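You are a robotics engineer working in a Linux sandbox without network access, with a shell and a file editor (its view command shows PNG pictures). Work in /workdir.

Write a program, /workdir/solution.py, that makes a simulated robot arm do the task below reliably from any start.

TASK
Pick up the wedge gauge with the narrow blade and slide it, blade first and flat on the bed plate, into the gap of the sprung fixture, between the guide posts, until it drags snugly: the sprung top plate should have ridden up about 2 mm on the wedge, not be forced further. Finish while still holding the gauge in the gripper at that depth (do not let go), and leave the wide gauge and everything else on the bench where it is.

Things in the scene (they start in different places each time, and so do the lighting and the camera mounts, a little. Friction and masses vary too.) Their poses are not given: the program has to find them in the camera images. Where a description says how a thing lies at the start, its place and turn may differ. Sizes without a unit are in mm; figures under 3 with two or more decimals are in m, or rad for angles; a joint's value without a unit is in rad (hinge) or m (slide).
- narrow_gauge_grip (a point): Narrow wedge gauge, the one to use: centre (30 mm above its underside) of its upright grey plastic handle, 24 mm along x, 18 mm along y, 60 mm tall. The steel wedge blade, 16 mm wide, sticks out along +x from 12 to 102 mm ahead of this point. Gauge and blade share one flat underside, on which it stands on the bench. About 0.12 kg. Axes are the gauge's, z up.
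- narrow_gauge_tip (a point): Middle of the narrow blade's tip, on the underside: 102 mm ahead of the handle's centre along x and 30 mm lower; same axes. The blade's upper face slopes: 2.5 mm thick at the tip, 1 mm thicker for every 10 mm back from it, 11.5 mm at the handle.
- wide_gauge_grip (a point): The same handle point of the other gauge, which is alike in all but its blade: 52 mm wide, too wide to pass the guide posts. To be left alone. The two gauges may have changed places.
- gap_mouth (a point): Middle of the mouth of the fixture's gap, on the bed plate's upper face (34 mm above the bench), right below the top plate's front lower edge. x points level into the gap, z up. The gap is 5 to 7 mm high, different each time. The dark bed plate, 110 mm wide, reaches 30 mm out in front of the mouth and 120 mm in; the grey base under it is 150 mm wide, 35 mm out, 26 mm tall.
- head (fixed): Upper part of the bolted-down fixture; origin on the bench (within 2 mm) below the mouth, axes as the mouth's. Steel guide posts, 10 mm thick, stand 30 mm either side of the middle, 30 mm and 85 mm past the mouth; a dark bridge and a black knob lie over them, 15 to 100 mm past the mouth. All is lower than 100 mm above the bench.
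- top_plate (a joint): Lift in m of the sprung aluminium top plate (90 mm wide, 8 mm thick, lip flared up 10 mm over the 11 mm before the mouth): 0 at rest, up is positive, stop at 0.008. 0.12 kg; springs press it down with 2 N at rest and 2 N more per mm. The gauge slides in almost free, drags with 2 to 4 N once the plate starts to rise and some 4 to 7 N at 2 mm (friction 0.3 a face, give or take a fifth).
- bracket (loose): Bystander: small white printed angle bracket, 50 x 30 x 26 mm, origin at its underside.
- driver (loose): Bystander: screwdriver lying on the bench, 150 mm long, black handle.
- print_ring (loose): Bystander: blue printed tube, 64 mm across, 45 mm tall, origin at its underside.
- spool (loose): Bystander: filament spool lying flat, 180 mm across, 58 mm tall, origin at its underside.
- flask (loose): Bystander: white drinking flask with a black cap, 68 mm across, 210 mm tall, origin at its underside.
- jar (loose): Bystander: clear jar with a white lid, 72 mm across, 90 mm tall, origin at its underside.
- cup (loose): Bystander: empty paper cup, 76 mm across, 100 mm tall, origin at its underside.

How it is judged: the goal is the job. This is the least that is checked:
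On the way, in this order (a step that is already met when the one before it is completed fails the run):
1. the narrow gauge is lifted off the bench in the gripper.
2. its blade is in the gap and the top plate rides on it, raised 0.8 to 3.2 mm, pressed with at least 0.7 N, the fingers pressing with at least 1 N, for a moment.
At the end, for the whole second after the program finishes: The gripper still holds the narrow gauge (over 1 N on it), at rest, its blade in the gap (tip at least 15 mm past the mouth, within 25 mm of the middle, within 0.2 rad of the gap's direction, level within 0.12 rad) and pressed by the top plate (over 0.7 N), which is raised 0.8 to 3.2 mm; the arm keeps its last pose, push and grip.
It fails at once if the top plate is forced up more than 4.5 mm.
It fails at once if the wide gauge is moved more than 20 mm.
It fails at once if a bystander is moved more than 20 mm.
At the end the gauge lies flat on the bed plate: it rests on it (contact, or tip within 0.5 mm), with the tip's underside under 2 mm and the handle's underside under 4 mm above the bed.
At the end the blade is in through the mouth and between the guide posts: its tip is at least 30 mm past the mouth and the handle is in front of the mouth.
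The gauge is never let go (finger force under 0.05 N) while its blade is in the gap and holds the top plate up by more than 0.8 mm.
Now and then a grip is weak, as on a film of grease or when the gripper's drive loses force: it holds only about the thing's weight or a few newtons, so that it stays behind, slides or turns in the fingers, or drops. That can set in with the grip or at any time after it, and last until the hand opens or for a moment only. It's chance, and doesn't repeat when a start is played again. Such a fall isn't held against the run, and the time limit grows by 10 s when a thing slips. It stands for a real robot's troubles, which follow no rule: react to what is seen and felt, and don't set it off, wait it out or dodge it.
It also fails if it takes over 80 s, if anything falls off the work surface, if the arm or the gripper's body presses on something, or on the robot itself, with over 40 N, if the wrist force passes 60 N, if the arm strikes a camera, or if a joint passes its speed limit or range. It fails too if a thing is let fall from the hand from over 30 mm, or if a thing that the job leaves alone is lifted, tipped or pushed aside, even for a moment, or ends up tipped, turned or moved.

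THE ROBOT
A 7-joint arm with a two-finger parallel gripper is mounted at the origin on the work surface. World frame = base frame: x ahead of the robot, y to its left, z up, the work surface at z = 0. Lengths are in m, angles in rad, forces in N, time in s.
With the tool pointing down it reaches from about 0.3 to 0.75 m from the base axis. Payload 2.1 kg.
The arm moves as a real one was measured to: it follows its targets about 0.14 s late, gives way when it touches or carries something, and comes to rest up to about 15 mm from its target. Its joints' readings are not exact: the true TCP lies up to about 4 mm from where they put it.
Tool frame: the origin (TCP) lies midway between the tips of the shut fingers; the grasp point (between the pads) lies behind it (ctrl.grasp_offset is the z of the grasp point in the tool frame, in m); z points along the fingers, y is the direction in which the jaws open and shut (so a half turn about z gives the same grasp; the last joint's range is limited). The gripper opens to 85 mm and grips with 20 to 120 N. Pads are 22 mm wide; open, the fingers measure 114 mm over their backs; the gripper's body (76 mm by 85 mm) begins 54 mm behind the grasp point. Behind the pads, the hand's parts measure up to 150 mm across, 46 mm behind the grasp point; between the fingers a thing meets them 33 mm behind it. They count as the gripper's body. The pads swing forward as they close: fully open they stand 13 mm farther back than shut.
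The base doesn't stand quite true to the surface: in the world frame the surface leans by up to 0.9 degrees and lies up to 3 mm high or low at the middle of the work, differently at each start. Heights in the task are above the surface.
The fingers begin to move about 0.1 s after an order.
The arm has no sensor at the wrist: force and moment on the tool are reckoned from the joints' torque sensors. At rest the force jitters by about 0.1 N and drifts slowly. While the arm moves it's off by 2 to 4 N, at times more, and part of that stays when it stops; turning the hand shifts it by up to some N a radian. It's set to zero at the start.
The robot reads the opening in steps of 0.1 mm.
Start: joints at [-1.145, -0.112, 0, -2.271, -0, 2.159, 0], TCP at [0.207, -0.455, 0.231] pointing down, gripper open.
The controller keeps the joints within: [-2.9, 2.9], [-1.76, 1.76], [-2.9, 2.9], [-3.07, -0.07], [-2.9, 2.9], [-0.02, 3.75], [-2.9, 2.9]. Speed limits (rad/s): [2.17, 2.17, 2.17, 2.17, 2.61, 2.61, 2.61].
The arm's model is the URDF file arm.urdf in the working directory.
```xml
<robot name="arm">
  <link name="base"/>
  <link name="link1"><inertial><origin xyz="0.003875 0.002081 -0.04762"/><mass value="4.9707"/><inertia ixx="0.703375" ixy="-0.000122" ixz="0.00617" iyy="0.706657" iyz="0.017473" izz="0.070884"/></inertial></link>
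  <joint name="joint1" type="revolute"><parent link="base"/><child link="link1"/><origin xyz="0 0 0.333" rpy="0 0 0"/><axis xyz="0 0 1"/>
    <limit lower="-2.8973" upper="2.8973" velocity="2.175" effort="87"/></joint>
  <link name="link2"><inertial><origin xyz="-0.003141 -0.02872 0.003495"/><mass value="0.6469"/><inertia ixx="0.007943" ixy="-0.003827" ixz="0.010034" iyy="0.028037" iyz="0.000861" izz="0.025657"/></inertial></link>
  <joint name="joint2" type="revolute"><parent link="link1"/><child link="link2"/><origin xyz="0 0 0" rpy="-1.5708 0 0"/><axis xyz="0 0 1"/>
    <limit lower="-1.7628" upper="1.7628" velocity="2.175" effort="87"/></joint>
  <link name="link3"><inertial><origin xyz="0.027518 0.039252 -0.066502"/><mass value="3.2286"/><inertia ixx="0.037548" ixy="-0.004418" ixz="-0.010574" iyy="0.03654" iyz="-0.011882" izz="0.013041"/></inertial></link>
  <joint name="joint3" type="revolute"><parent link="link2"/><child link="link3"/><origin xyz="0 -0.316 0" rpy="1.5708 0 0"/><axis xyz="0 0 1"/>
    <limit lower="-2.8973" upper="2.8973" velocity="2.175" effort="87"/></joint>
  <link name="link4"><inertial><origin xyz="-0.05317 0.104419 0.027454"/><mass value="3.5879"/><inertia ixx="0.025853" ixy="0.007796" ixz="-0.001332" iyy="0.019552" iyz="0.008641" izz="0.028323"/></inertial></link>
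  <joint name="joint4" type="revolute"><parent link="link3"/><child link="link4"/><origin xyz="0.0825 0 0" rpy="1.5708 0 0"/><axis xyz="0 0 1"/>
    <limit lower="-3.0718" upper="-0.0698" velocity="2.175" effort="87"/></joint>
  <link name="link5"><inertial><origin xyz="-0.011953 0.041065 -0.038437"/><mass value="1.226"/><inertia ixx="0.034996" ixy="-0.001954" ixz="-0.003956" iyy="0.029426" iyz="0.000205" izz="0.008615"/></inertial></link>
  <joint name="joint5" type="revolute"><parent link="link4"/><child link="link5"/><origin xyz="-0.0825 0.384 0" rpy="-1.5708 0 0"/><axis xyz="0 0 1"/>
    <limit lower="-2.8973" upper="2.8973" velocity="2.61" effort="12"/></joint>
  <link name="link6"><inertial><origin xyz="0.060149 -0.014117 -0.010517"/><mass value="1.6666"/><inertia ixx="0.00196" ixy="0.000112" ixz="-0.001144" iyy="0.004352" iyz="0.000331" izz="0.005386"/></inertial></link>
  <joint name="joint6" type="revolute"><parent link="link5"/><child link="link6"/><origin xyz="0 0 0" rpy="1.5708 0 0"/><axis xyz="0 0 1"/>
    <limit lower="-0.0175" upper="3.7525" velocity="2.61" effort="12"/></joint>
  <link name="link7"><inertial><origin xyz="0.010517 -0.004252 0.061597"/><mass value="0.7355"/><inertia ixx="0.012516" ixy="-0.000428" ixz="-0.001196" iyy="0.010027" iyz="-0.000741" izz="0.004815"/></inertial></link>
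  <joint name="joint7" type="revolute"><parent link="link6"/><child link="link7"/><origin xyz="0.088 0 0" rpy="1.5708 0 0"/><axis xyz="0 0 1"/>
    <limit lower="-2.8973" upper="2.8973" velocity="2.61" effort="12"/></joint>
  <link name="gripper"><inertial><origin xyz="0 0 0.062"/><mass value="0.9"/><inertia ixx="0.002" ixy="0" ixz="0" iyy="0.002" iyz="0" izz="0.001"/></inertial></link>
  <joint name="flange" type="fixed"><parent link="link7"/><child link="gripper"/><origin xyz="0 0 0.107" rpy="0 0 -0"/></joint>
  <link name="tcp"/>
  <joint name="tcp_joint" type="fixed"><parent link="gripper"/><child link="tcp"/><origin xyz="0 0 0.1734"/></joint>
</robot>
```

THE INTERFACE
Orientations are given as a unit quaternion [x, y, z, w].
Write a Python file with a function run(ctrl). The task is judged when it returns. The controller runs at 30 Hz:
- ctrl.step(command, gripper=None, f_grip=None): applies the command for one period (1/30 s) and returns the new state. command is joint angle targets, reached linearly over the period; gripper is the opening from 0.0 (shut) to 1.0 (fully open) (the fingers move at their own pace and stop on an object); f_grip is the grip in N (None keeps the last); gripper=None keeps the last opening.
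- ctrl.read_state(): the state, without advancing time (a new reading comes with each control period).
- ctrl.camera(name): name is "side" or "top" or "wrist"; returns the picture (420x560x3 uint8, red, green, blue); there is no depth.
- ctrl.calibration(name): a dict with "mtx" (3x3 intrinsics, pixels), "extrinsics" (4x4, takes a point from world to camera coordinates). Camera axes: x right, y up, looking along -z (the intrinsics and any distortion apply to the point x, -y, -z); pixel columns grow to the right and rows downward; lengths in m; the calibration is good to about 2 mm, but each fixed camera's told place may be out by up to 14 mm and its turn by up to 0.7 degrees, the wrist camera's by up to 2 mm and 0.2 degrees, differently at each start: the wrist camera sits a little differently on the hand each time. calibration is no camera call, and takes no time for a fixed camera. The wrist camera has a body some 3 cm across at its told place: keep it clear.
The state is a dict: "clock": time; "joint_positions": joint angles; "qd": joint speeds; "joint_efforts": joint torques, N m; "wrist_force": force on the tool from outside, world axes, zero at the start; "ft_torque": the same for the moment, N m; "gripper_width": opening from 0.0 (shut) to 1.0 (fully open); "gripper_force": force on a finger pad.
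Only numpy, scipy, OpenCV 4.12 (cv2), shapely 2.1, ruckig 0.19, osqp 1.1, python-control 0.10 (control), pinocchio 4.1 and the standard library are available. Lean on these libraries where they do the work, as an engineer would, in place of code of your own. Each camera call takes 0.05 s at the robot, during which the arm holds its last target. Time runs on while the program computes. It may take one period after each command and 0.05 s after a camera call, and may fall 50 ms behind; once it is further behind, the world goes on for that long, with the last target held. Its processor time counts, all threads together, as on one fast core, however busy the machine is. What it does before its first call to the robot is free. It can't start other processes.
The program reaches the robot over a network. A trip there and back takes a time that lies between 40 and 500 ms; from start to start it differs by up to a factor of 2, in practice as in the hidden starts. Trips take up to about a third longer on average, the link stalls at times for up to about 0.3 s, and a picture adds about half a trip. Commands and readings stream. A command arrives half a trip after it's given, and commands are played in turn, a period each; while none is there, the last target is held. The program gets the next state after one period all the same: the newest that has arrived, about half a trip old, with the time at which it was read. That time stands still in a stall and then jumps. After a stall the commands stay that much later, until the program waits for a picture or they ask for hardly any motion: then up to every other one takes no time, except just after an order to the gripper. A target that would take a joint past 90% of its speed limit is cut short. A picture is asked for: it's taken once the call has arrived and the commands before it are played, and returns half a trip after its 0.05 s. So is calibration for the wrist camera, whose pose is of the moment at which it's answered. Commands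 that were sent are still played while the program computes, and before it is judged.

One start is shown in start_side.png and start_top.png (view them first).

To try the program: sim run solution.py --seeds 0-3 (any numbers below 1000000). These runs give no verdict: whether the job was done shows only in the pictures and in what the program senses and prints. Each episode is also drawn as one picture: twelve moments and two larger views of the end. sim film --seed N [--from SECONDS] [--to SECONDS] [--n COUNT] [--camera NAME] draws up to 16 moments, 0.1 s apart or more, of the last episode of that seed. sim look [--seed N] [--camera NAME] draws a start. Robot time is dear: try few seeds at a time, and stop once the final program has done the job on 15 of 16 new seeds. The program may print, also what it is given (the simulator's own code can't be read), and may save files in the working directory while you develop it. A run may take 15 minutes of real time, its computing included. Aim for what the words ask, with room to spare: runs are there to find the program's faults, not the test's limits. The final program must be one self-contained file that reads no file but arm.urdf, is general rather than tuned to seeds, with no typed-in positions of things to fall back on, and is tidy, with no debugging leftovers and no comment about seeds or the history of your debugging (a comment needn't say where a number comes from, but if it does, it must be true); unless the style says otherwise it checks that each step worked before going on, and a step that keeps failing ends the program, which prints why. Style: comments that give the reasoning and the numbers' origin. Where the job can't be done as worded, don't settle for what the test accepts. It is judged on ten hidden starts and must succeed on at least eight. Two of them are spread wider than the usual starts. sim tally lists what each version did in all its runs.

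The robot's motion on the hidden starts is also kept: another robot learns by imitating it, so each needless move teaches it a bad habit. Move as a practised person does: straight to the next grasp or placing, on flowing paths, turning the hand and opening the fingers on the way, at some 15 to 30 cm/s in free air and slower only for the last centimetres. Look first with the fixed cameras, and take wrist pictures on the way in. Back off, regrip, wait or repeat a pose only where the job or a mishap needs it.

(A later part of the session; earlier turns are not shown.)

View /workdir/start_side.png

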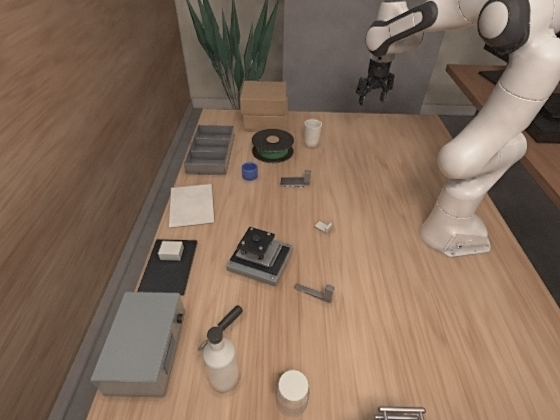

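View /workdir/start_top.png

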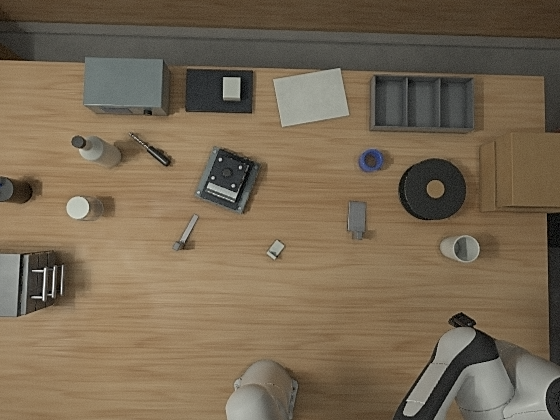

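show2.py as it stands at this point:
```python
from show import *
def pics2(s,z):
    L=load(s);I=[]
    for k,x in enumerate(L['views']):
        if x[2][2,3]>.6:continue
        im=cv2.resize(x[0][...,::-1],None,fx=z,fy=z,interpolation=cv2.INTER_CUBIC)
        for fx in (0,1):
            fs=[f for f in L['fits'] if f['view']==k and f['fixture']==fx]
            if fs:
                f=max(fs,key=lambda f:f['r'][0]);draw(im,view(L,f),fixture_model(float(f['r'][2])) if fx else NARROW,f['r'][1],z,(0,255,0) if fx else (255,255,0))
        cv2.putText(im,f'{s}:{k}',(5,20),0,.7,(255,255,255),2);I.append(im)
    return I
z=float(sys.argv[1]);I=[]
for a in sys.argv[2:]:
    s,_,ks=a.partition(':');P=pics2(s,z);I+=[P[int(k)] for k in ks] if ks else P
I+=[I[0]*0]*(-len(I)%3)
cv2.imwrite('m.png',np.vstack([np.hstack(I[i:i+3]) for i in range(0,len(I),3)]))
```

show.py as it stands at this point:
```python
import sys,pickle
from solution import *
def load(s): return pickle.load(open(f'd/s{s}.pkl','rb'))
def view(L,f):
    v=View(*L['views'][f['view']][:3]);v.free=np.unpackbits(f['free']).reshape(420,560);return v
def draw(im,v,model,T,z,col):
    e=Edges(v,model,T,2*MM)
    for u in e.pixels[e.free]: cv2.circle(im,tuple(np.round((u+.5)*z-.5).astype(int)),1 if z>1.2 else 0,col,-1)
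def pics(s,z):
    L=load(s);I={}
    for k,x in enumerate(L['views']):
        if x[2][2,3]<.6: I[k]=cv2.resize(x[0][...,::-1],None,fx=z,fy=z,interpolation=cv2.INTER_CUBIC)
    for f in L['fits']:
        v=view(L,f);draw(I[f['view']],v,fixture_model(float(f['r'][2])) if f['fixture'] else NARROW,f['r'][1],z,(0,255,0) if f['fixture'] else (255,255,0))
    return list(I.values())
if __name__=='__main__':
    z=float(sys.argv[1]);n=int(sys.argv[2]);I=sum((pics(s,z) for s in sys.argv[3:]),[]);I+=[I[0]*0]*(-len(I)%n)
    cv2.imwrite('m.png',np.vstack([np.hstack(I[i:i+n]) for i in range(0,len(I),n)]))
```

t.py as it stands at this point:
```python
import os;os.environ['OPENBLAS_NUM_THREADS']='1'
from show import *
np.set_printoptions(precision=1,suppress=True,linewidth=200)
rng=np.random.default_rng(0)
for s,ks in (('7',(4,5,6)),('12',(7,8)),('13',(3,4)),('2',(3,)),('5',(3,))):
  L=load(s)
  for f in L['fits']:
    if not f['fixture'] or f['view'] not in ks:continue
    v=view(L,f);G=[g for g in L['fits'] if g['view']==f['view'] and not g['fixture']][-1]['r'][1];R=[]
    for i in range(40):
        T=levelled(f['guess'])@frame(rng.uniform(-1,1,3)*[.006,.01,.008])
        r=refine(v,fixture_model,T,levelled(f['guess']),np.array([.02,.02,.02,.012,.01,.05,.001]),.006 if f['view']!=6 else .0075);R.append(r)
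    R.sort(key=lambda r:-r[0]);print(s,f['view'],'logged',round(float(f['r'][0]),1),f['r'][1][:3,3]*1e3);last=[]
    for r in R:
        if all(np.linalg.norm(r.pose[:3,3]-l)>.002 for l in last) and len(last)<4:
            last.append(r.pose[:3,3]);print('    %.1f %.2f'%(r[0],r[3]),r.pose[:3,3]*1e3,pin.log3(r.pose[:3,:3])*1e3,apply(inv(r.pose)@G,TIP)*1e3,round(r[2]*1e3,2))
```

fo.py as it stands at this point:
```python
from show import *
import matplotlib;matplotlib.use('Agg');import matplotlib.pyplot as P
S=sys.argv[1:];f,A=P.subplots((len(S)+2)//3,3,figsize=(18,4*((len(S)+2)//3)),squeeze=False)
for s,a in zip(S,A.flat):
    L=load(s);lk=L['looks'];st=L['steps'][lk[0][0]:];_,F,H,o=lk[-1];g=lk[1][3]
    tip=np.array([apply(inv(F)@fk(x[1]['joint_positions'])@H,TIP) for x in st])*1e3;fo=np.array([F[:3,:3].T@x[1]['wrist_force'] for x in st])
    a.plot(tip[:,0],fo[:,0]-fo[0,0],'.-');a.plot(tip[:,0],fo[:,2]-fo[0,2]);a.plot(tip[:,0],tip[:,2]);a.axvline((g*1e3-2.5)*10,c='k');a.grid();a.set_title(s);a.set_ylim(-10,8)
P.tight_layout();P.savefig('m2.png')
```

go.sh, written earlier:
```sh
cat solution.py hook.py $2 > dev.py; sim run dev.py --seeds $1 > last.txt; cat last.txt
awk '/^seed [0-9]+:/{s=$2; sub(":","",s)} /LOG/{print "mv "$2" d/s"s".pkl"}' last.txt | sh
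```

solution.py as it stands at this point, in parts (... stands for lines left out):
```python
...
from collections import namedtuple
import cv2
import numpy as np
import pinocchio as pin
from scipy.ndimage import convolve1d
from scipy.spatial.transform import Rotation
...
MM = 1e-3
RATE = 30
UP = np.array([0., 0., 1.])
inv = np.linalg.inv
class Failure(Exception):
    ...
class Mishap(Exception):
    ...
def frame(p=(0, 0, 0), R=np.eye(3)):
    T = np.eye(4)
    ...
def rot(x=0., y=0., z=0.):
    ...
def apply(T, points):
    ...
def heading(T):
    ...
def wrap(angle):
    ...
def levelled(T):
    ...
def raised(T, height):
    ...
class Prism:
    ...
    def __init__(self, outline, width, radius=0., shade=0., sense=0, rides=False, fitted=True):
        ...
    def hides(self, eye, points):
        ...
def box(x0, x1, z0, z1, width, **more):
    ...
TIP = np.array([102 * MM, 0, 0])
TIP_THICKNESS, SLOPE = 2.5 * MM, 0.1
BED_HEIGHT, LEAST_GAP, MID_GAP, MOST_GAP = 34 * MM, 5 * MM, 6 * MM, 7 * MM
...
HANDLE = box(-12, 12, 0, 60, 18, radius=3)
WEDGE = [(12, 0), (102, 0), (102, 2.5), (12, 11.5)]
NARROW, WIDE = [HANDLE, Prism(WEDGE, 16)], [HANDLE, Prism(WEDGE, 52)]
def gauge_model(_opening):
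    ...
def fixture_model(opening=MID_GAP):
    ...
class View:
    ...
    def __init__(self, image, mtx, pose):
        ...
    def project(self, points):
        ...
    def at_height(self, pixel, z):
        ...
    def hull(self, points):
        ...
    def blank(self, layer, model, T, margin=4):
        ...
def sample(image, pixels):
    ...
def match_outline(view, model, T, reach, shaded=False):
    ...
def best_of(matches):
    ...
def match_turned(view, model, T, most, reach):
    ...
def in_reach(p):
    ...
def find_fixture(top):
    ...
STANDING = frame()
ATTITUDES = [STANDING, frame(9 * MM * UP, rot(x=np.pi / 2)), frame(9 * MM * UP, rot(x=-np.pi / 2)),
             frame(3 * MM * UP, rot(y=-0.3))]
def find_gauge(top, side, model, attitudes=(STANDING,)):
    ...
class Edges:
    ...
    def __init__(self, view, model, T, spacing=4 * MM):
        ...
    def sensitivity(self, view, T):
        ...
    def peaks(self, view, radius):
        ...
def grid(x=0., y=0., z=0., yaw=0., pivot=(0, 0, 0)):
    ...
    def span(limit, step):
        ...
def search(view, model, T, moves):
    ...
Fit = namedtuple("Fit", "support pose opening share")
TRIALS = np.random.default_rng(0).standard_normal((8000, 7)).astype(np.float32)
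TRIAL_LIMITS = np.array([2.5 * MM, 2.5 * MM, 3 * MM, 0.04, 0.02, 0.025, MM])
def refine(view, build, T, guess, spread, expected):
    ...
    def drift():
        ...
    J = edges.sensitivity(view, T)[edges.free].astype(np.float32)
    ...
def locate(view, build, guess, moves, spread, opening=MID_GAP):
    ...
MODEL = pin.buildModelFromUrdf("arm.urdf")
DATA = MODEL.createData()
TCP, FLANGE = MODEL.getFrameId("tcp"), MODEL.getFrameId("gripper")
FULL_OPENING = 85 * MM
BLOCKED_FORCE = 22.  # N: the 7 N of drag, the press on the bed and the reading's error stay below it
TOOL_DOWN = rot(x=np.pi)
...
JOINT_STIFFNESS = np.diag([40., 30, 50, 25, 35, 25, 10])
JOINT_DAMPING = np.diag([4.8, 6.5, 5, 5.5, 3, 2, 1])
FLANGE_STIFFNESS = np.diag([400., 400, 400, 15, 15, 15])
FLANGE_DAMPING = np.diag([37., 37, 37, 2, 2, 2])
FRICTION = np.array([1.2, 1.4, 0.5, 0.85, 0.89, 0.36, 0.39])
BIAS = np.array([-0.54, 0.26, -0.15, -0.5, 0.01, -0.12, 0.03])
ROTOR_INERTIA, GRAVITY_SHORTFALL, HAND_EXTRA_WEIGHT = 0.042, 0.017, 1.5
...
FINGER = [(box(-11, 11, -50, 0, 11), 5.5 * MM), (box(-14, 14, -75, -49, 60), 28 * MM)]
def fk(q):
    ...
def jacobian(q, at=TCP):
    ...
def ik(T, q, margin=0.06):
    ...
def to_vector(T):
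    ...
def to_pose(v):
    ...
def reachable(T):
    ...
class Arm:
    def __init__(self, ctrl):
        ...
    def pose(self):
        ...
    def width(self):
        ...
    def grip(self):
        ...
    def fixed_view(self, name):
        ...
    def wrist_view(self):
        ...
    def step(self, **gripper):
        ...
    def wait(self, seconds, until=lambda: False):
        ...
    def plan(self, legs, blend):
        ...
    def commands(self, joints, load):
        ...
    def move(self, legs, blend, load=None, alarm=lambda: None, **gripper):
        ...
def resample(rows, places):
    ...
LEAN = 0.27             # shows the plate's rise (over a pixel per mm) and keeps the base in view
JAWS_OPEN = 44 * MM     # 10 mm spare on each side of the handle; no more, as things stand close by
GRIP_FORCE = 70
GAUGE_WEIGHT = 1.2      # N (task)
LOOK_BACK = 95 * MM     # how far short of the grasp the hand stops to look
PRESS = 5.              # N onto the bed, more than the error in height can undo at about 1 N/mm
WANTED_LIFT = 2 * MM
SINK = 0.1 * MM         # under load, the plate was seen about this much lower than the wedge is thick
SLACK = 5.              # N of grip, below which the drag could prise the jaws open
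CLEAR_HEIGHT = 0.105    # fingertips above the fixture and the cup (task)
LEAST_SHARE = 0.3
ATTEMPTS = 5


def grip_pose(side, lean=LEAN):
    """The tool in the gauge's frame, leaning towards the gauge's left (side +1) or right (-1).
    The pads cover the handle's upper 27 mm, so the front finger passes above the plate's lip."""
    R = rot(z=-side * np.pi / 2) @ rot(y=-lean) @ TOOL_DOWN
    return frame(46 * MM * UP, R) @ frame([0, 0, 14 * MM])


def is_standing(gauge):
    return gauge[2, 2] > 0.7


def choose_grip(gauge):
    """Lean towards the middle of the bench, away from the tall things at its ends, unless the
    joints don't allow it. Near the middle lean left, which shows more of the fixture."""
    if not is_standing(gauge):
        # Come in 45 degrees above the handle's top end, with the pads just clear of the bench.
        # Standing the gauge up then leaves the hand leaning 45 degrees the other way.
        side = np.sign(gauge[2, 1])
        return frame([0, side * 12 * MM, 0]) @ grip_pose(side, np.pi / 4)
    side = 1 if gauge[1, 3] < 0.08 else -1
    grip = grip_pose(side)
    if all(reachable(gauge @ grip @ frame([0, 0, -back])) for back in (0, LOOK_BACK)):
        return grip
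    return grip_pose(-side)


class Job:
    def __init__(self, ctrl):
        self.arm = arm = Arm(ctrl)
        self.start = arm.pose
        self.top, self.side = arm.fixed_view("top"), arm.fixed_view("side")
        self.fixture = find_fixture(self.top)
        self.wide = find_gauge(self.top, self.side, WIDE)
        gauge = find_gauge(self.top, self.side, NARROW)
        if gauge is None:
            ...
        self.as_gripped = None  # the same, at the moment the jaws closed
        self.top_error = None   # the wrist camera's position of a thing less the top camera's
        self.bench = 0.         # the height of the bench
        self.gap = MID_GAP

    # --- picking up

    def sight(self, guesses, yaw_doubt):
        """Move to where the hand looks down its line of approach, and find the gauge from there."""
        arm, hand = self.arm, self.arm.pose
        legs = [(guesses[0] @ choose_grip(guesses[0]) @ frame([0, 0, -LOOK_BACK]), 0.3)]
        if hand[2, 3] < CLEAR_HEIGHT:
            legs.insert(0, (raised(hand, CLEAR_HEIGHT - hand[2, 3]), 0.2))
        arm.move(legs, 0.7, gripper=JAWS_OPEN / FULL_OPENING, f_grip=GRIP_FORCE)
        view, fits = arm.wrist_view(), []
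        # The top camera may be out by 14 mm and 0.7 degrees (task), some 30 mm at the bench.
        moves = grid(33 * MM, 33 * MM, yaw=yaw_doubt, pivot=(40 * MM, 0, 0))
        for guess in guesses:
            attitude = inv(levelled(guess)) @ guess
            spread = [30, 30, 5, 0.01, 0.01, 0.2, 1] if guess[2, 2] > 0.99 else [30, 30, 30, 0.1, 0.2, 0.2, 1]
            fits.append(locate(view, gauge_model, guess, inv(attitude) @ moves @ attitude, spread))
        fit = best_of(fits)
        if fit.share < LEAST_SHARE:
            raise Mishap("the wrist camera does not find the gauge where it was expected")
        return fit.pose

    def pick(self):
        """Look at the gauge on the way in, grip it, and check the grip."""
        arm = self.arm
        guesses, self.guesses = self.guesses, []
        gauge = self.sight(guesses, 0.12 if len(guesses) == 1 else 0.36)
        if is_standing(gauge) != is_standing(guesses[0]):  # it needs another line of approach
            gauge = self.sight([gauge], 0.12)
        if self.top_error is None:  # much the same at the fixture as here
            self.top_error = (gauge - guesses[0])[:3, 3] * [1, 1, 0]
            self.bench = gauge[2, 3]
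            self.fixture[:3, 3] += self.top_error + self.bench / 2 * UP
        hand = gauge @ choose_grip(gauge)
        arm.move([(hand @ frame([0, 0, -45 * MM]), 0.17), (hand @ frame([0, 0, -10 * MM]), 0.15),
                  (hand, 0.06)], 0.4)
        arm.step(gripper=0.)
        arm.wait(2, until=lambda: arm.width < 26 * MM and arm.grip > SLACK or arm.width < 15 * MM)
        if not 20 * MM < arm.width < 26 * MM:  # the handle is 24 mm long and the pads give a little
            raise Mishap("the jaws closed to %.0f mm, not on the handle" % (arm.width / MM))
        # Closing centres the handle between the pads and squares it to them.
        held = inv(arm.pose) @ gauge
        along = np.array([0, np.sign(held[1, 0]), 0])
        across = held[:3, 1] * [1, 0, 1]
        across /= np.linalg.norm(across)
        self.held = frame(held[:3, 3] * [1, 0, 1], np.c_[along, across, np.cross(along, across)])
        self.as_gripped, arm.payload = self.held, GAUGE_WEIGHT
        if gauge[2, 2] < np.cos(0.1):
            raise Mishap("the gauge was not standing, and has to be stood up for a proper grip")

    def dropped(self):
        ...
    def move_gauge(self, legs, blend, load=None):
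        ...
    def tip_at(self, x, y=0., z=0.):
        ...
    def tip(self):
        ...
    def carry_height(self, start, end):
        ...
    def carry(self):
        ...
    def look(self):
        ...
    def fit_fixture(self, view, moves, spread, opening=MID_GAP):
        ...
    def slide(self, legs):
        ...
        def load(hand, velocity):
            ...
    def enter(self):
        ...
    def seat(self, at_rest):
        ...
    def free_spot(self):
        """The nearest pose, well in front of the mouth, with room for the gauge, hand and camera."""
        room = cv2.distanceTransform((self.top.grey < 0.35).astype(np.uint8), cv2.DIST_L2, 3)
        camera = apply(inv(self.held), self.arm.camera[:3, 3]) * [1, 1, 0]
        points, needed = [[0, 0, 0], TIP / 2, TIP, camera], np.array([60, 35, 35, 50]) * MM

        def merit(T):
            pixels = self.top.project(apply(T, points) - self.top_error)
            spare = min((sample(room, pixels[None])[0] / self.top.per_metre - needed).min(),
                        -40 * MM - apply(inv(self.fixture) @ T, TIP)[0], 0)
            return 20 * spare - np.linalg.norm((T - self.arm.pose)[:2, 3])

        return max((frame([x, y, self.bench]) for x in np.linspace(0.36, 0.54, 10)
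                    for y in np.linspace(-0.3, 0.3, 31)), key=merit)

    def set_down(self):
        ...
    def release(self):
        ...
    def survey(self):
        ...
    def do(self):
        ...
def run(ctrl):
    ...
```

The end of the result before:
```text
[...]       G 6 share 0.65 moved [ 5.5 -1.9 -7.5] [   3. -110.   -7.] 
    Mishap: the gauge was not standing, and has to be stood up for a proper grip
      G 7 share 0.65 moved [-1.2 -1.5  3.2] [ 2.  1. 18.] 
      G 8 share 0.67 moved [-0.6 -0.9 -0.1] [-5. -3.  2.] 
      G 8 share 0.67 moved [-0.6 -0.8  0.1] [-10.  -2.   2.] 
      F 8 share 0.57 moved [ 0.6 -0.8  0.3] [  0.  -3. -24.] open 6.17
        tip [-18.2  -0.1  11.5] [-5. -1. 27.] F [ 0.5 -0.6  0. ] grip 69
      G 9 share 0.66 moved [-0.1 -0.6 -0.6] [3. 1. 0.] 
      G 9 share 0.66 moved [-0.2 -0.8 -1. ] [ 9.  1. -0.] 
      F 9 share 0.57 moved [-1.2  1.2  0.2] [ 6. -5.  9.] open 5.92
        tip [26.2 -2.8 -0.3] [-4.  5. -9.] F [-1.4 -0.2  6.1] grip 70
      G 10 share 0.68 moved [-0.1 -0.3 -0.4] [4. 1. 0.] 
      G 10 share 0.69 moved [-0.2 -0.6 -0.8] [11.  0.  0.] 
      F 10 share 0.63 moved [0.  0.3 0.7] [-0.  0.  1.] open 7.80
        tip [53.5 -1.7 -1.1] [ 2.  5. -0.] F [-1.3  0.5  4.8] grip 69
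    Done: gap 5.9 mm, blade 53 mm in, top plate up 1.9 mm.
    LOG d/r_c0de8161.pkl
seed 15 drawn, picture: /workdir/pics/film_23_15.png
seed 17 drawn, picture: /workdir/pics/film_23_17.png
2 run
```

```bash
cd /workdir; python3 show2.py 1.21 11:123; cat > t.py <<'E'
from show import *
import solution as S
np.set_printoptions(precision=2,suppress=True)
L=load(11);q=L['steps'][-1][1]['joint_positions'];print(q,to_vector(fk(q)))
a=Arm.__new__(Arm);a.state={'joint_positions':q};k=S.ik
def ik2(T,q,margin=0):
    try:return k(T,q,.06)
    except Failure: print('fail at',q);raise
S.ik=ik2
try:a.plan([(raised(fk(q),.03),.2),(fk(np.array([-1.145,-.112,0,-2.271,0,2.159,0])),.3)],.7)
except Failure as e:print(e)
E
python3 t.py
```

View /workdir/m.png

```text
[-1.12 -0.14  0.   -2.32 -0.01  2.19  0.06] [ 0.21 -0.44  0.23 -0.01  0.   -1.17]
```

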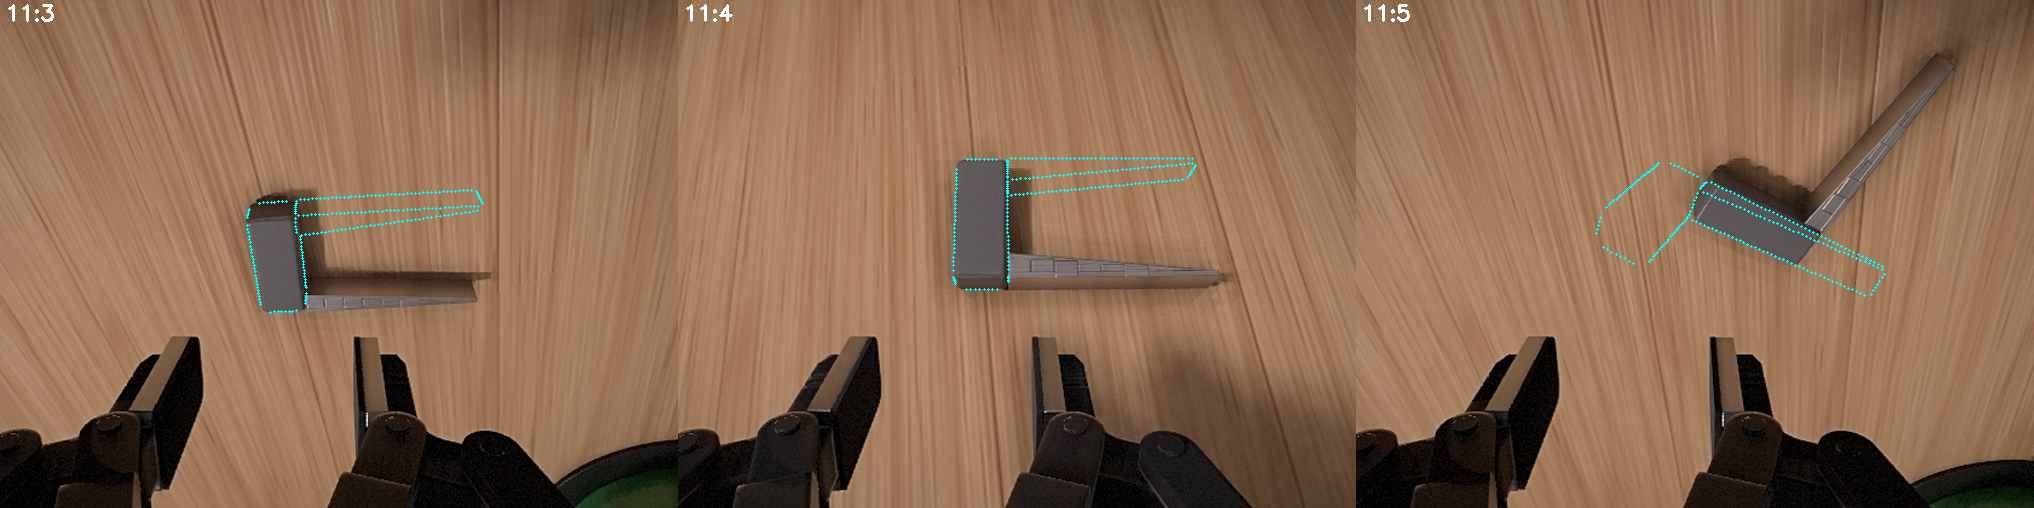

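```bash
cd /workdir; python3 - <<'E'
s=open('solution.py').read()
def rep(a,b):
    global s
    assert a in s,a
    s=s.replace(a,b)
a=s.index("def choose_grip");b=s.index("class Job:")
s=s[:a]+'''def choose_grip(gauge):
    """The first grip that the joints allow, of those that suit the way the gauge rests."""
    if is_standing(gauge):
        # Lean towards the middle of the bench, away from the tall things at its ends. Near the
        # middle lean left, which shows more of the fixture.
        side = 1 if gauge[1, 3] < 0.08 else -1
        grips = [grip_pose(side), grip_pose(-side)]
    else:
        # Come in 45 or 60 degrees above the handle's top end, the pads just clear of the bench.
        # Standing the gauge up then leaves the hand leaning as far the other way.
        side = np.sign(gauge[2, 1])
        grips = [frame([0, side * 12 * MM, 0]) @ grip_pose(side, np.radians(lean)) for lean in (45, 60)]
    for grip in grips:
        if all(reachable(gauge @ grip @ frame([0, 0, -back])) for back in (0, LOOK_BACK)):
            return grip
    raise Failure("the gauge lies where the hand cannot grip it")


'''+s[b:]
a=s.index("    def sight(");b=s.index("        if self.top_error is None:  # much")
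s=s[:a]+'''    def sight(self, guesses):
        """Move to where the hand looks down its line of approach, and find the gauge from there.
        Returns its pose, and whether that line suits the way it was found to rest."""
        arm, hand = self.arm, self.arm.pose
        legs = [(guesses[0] @ choose_grip(guesses[0]) @ frame([0, 0, -LOOK_BACK]), 0.3)]
        if hand[2, 3] < CLEAR_HEIGHT:
            legs.insert(0, (raised(hand, CLEAR_HEIGHT - hand[2, 3]), 0.2))
        arm.move(legs, 0.7, gripper=JAWS_OPEN / FULL_OPENING, f_grip=GRIP_FORCE)
        view, fits, fell = arm.wrist_view(), [], len(guesses) > 1
        # The top camera may be out by 14 mm and 0.7 degrees (task), some 30 mm at the bench.
        moves = grid(33 * MM, 33 * MM, yaw=0.36 if fell else 0.12, pivot=(40 * MM, 0, 0))
        for guess in guesses:
            attitude = inv(levelled(guess)) @ guess
            propped = guess[2, 0] > 0.1
            doubt = np.array([[30, 30, 5], [0.05, 0.1, 0.2] if propped else [0.01, 0.01, 0.2]])
            spread = np.r_[np.sqrt(doubt ** 2 @ attitude[:3, :3] ** 2).ravel(), 1]  # in the gauge's axes
            fits.append(locate(view, gauge_model, guess, inv(attitude) @ moves @ attitude, spread))
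        fit = best_of(fits)
        # In trials true fits had shares over 0.55, and a match to the handle alone about 0.4.
        if fit.share < (0.5 if fell else LEAST_SHARE):
            raise Mishap("the wrist camera does not find the gauge where it was expected")
        return fit.pose

    def pick(self):
        """Look at the gauge on the way in, grip it, and check the grip."""
        arm = self.arm
        guesses, self.guesses = self.guesses, []
        gauge = self.sight(guesses)
        grip = choose_grip(guesses[0])
        if is_standing(gauge) != is_standing(guesses[0]):  # it needs another line of approach
            grip = choose_grip(gauge)
            gauge = self.sight([gauge])
'''+s[b:]
rep('''from there.
        Returns its pose, and whether that line suits the way it was found to rest."""''','''from there."""''')
rep("hand = gauge @ choose_grip(gauge)","hand = gauge @ grip")
rep("[[0, 0, 0], TIP / 2, TIP, camera], np.array([60, 35, 35, 50]) * MM","[[0, 0, 0], TIP / 2, TIP, camera, 1.5 * camera], np.array([60, 35, 35, 50, 50]) * MM")
rep("ATTEMPTS = 5","ATTEMPTS = 6")
open('solution.py','w').write(s)
E
python3 kin.py;(cat st_drop.py; echo TICK=24) > a.py; sh go.sh 11 a.py | grep -v ' [GF] [0-9]* share'; sh go.sh 7,14,32,46 | grep -v ' G [0-9]* share'; python3 fo.py 7 14 32 46 15 17
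```

View /workdir/m2.png

```text
0 [0.58 0.17] -0.2 [0.35 0.12] -0.69 the gauge lies where the hand cannot grip it
0 [ 0.68 -0.04] -0.39 [ 0.34 -0.17] 0.78 the gauge lies where the hand cannot grip it
0 [0.59 0.05] 0.24 [0.36 0.12] -0.8 the gauge lies where the hand cannot grip it
0 [ 0.64 -0.03] -0.29 [0.34 0.17] -0.84 the gauge lies where the hand cannot grip it
355 4 [ 7.   -2.94  1.02  2.29  1.4 ] [ 7.   -2.27  2.83  3.14  4.07]
seed 11: ran (39.03 s, 1.6 s of it while the program computed)
  peaks (forces smoothed over 0.04 s; joint_speed as a share of its limit): {'wrist_N': 7.23, 'joint_speed': 0.7}
  printed:
    Mishap: the gauge slipped out of the fingers
    Mishap: the wrist camera does not find the gauge where it was expected
    Mishap: the gauge was not standing, and has to be stood up for a proper grip
        tip [-17.1   5.5  15.4] [-5.  2.  2.] F [-0.2  0.4  1.1] grip 68
        tip [26. -0.  1.] [12. -0.  5.] F [-2.5  2.7  5.2] grip 69
        tip [50.3 -0.5  0.8] [ 8.  1. -4.] F [-2.7  1.9  3. ] grip 69
    Done: gap 5.3 mm, blade 50 mm in, top plate up 2.3 mm.
    LOG d/r_f3d26a3c.pkl
seed 11 drawn, picture: /workdir/pics/film_24_11.png
1 run
seed 7: ran (14.79 s, 1.06 s of it while the program computed)
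  peaks (forces smoothed over 0.04 s; joint_speed as a share of its limit): {'wrist_N': 7.26, 'joint_speed': 0.41}
  printed:
      F 3 share 0.71 moved [ 2.6  1.7 -0.2] [-0. -1.  2.] open 6.00
        tip [-17.9  -5.9  16.4] [-1.  0. -3.] F [-3.1  0.5 -1.6] grip 68
      F 4 share 0.64 moved [-1.2 -3.7  0.5] [18. -4. 10.] open 4.50
        tip [25.7  2.7 -0.6] [-13.   5. -10.] F [-5.1  0.7  5.1] grip 69
      F 5 share 0.61 moved [-0.3  0.1  0.1] [ 1. -2.  1.] open 7.14
        tip [47.5 -0.6 -0.2] [-2.  3. -3.] F [-3.8  0.9  3.6] grip 69
    Done: gap 5.0 mm, blade 48 mm in, top plate up 2.4 mm.
    LOG d/r_f1d1be82.pkl
seed 14: ran (17.77 s, 1.32 s of it while the program computed)
  peaks (forces smoothed over 0.04 s; joint_speed as a share of its limit): {'wrist_N': 6.98, 'joint_speed': 0.49}
  printed:
      F 3 share 0.45 moved [ 0.2 -5.5  0.2] [-2. -0. 26.] open 6.19
        tip [-17.6   6.5  13.9] [  4.  -2. -25.] F [-0.5  1.1 -1.2] grip 69
      F 4 share 0.41 moved [-0.1  0.  -0.9] [-6.  6. -1.] open 5.50
        tip [26.4 -0.7  1. ] [ 5. -9.  2.] F [-1.9 -0.6  3.2] grip 69
      F 5 share 0.44 moved [-1.   0.1  0.2] [ 0. -0.  1.] open 9.18
        tip [56.4 -0.3  1.3] [ -1. -10.  -0.] F [-0.1  1.9  1.7] grip 69
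      F 6 share 0.43 moved [0.4 0.1 0.1] [-2. -0.  2.] open 6.80
        tip [43.8 -0.7  0.7] [ 0.  0. -7.] F [-0.9  1.   5. ] grip 70
      F 7 share 0.45 moved [-0.4 -0.1 -0.3] [-0.  0. -3.] open 9.11
        tip [55.6 -0.3  1.5] [-1. -8.  3.] F [-1.4 -0.4  2.6] grip 69
    Stopped: the blade will not seat: plate up 3.0 mm, tip 1.5 mm above the bed
    LOG d/r_39f7fde1.pkl
seed 32: ran (16.67 s, 0.91 s of it while the program computed)
  peaks (forces smoothed over 0.04 s; joint_speed as a share of its limit): {'wrist_N': 7.82, 'joint_speed': 0.38}
  printed:
      F 3 share 0.62 moved [ 1.4 10.9  0.9] [-3.  3. -6.] open 6.67
        tip [-17.8 -13.3  11.7] [ 2. -1.  1.] F [ 0.8  2.6 -1.4] grip 46
      F 4 share 0.60 moved [-0.8 -1.4  0.6] [  7. -10.   6.] open 6.38
        tip [26.6 -0.2 -0.9] [-7.  9. -6.] F [-2.1  0.8  3.3] grip 46
      F 5 share 0.56 moved [ 0.1  0.2 -0.1] [ 0. -1. -0.] open 8.21
        tip [60.1 -0.5 -1. ] [-1.  1. -5.] F [-0.1  1.3  1.7] grip 46
    Done: gap 6.4 mm, blade 60 mm in, top plate up 1.9 mm.
    LOG d/r_0d93db3d.pkl
seed 46: ran (64.33 s, 0.91 s of it while the program computed)
  peaks (forces smoothed over 0.04 s; joint_speed as a share of its limit): {'wrist_N': 2.36, 'joint_speed': 0.44}
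  printed:
    Mishap: the wrist camera does not find the gauge where it was expected
    Mishap: the jaws closed to 12 mm, not on the handle
    Mishap: the jaws closed to 12 mm, not on the handle
    Mishap: the wrist camera does not find the gauge where it was expected
    Mishap: the jaws closed to 15 mm, not on the handle
    Mishap: the jaws closed to 12 mm, not on the handle
    Stopped: still no success after 6 attempts
    LOG d/r_6b5ad24f.pkl
seed 7 drawn, picture: /workdir/pics/film_28_7.png
seed 14 drawn, picture: /workdir/pics/film_28_14.png
seed 32 drawn, picture: /workdir/pics/film_28_32.png
seed 46 drawn, picture: /workdir/pics/film_28_46.png
4 run
Traceback (most recent call last):
  File "/workdir/fo.py", line 5, in <module>
    L=load(s);lk=L['looks'];st=L['steps'][lk[0][0]:];_,F,H,o=lk[-1];g=lk[1][3]
                 ~^^^^^^^^^
KeyError: 'looks'
```

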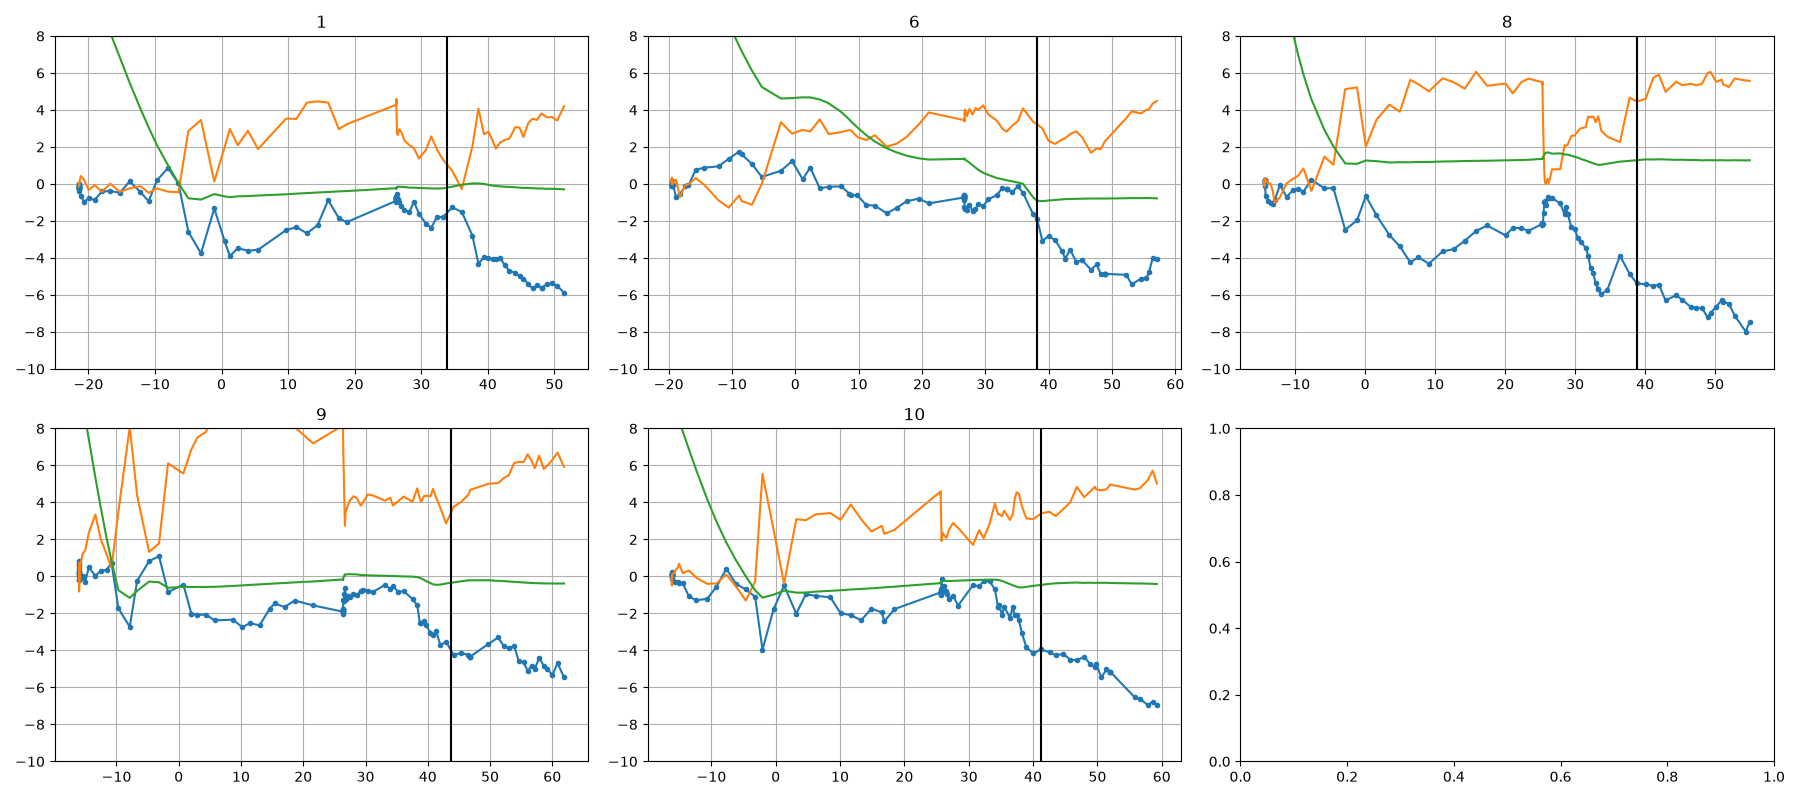

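```bash
cd /workdir; python3 fo.py 7 14 32 11 15 17; python3 show2.py 1.21 14:1234 46:01; python3 - <<'E'
from show import *
import solution as S
L=load(46);top,side=[View(*v[:3]) for v in L['views'][:2]];mo=S.match_outline
def m2(v,*a,**k):
    r=mo(v,*a,**k)
    if v is side:print('side',round(r[0],2),'top',round(mo(top,a[0],a[1],2)[0],2),a[1][:2,3].round(3),round(heading(a[1]),2))
    return r
S.match_outline=m2;find_gauge(top,side,NARROW)
im=cv2.imread('m.png');x=np.hstack([L['views'][0][0],L['views'][1][0],(side.grey*255).astype(np.uint8)[...,None].repeat(3,2)])[...,::-1];cv2.imwrite('m.png',np.vstack([im,cv2.resize(x,(im.shape[1],508))]))
E
```

View /workdir/m.png

View /workdir/m2.png

```text
side 0.59 top 0.33 [ 0.712 -0.353] 2.32
side 0.66 top 0.43 [ 0.7   -0.321] -1.3
side 0.67 top 0.79 [0.645 0.287] 0.94
side 0.63 top 0.75 [0.699 0.358] -2.24
side 0.65 top 0.88 [ 0.663 -0.231] -2.66
side 0.16 top 0.87 [ 0.586 -0.262] 0.28
side 0.29 top 0.47 [0.329 0.618] 2.84
side 0.29 top 0.4 [0.266 0.623] 0.18
```

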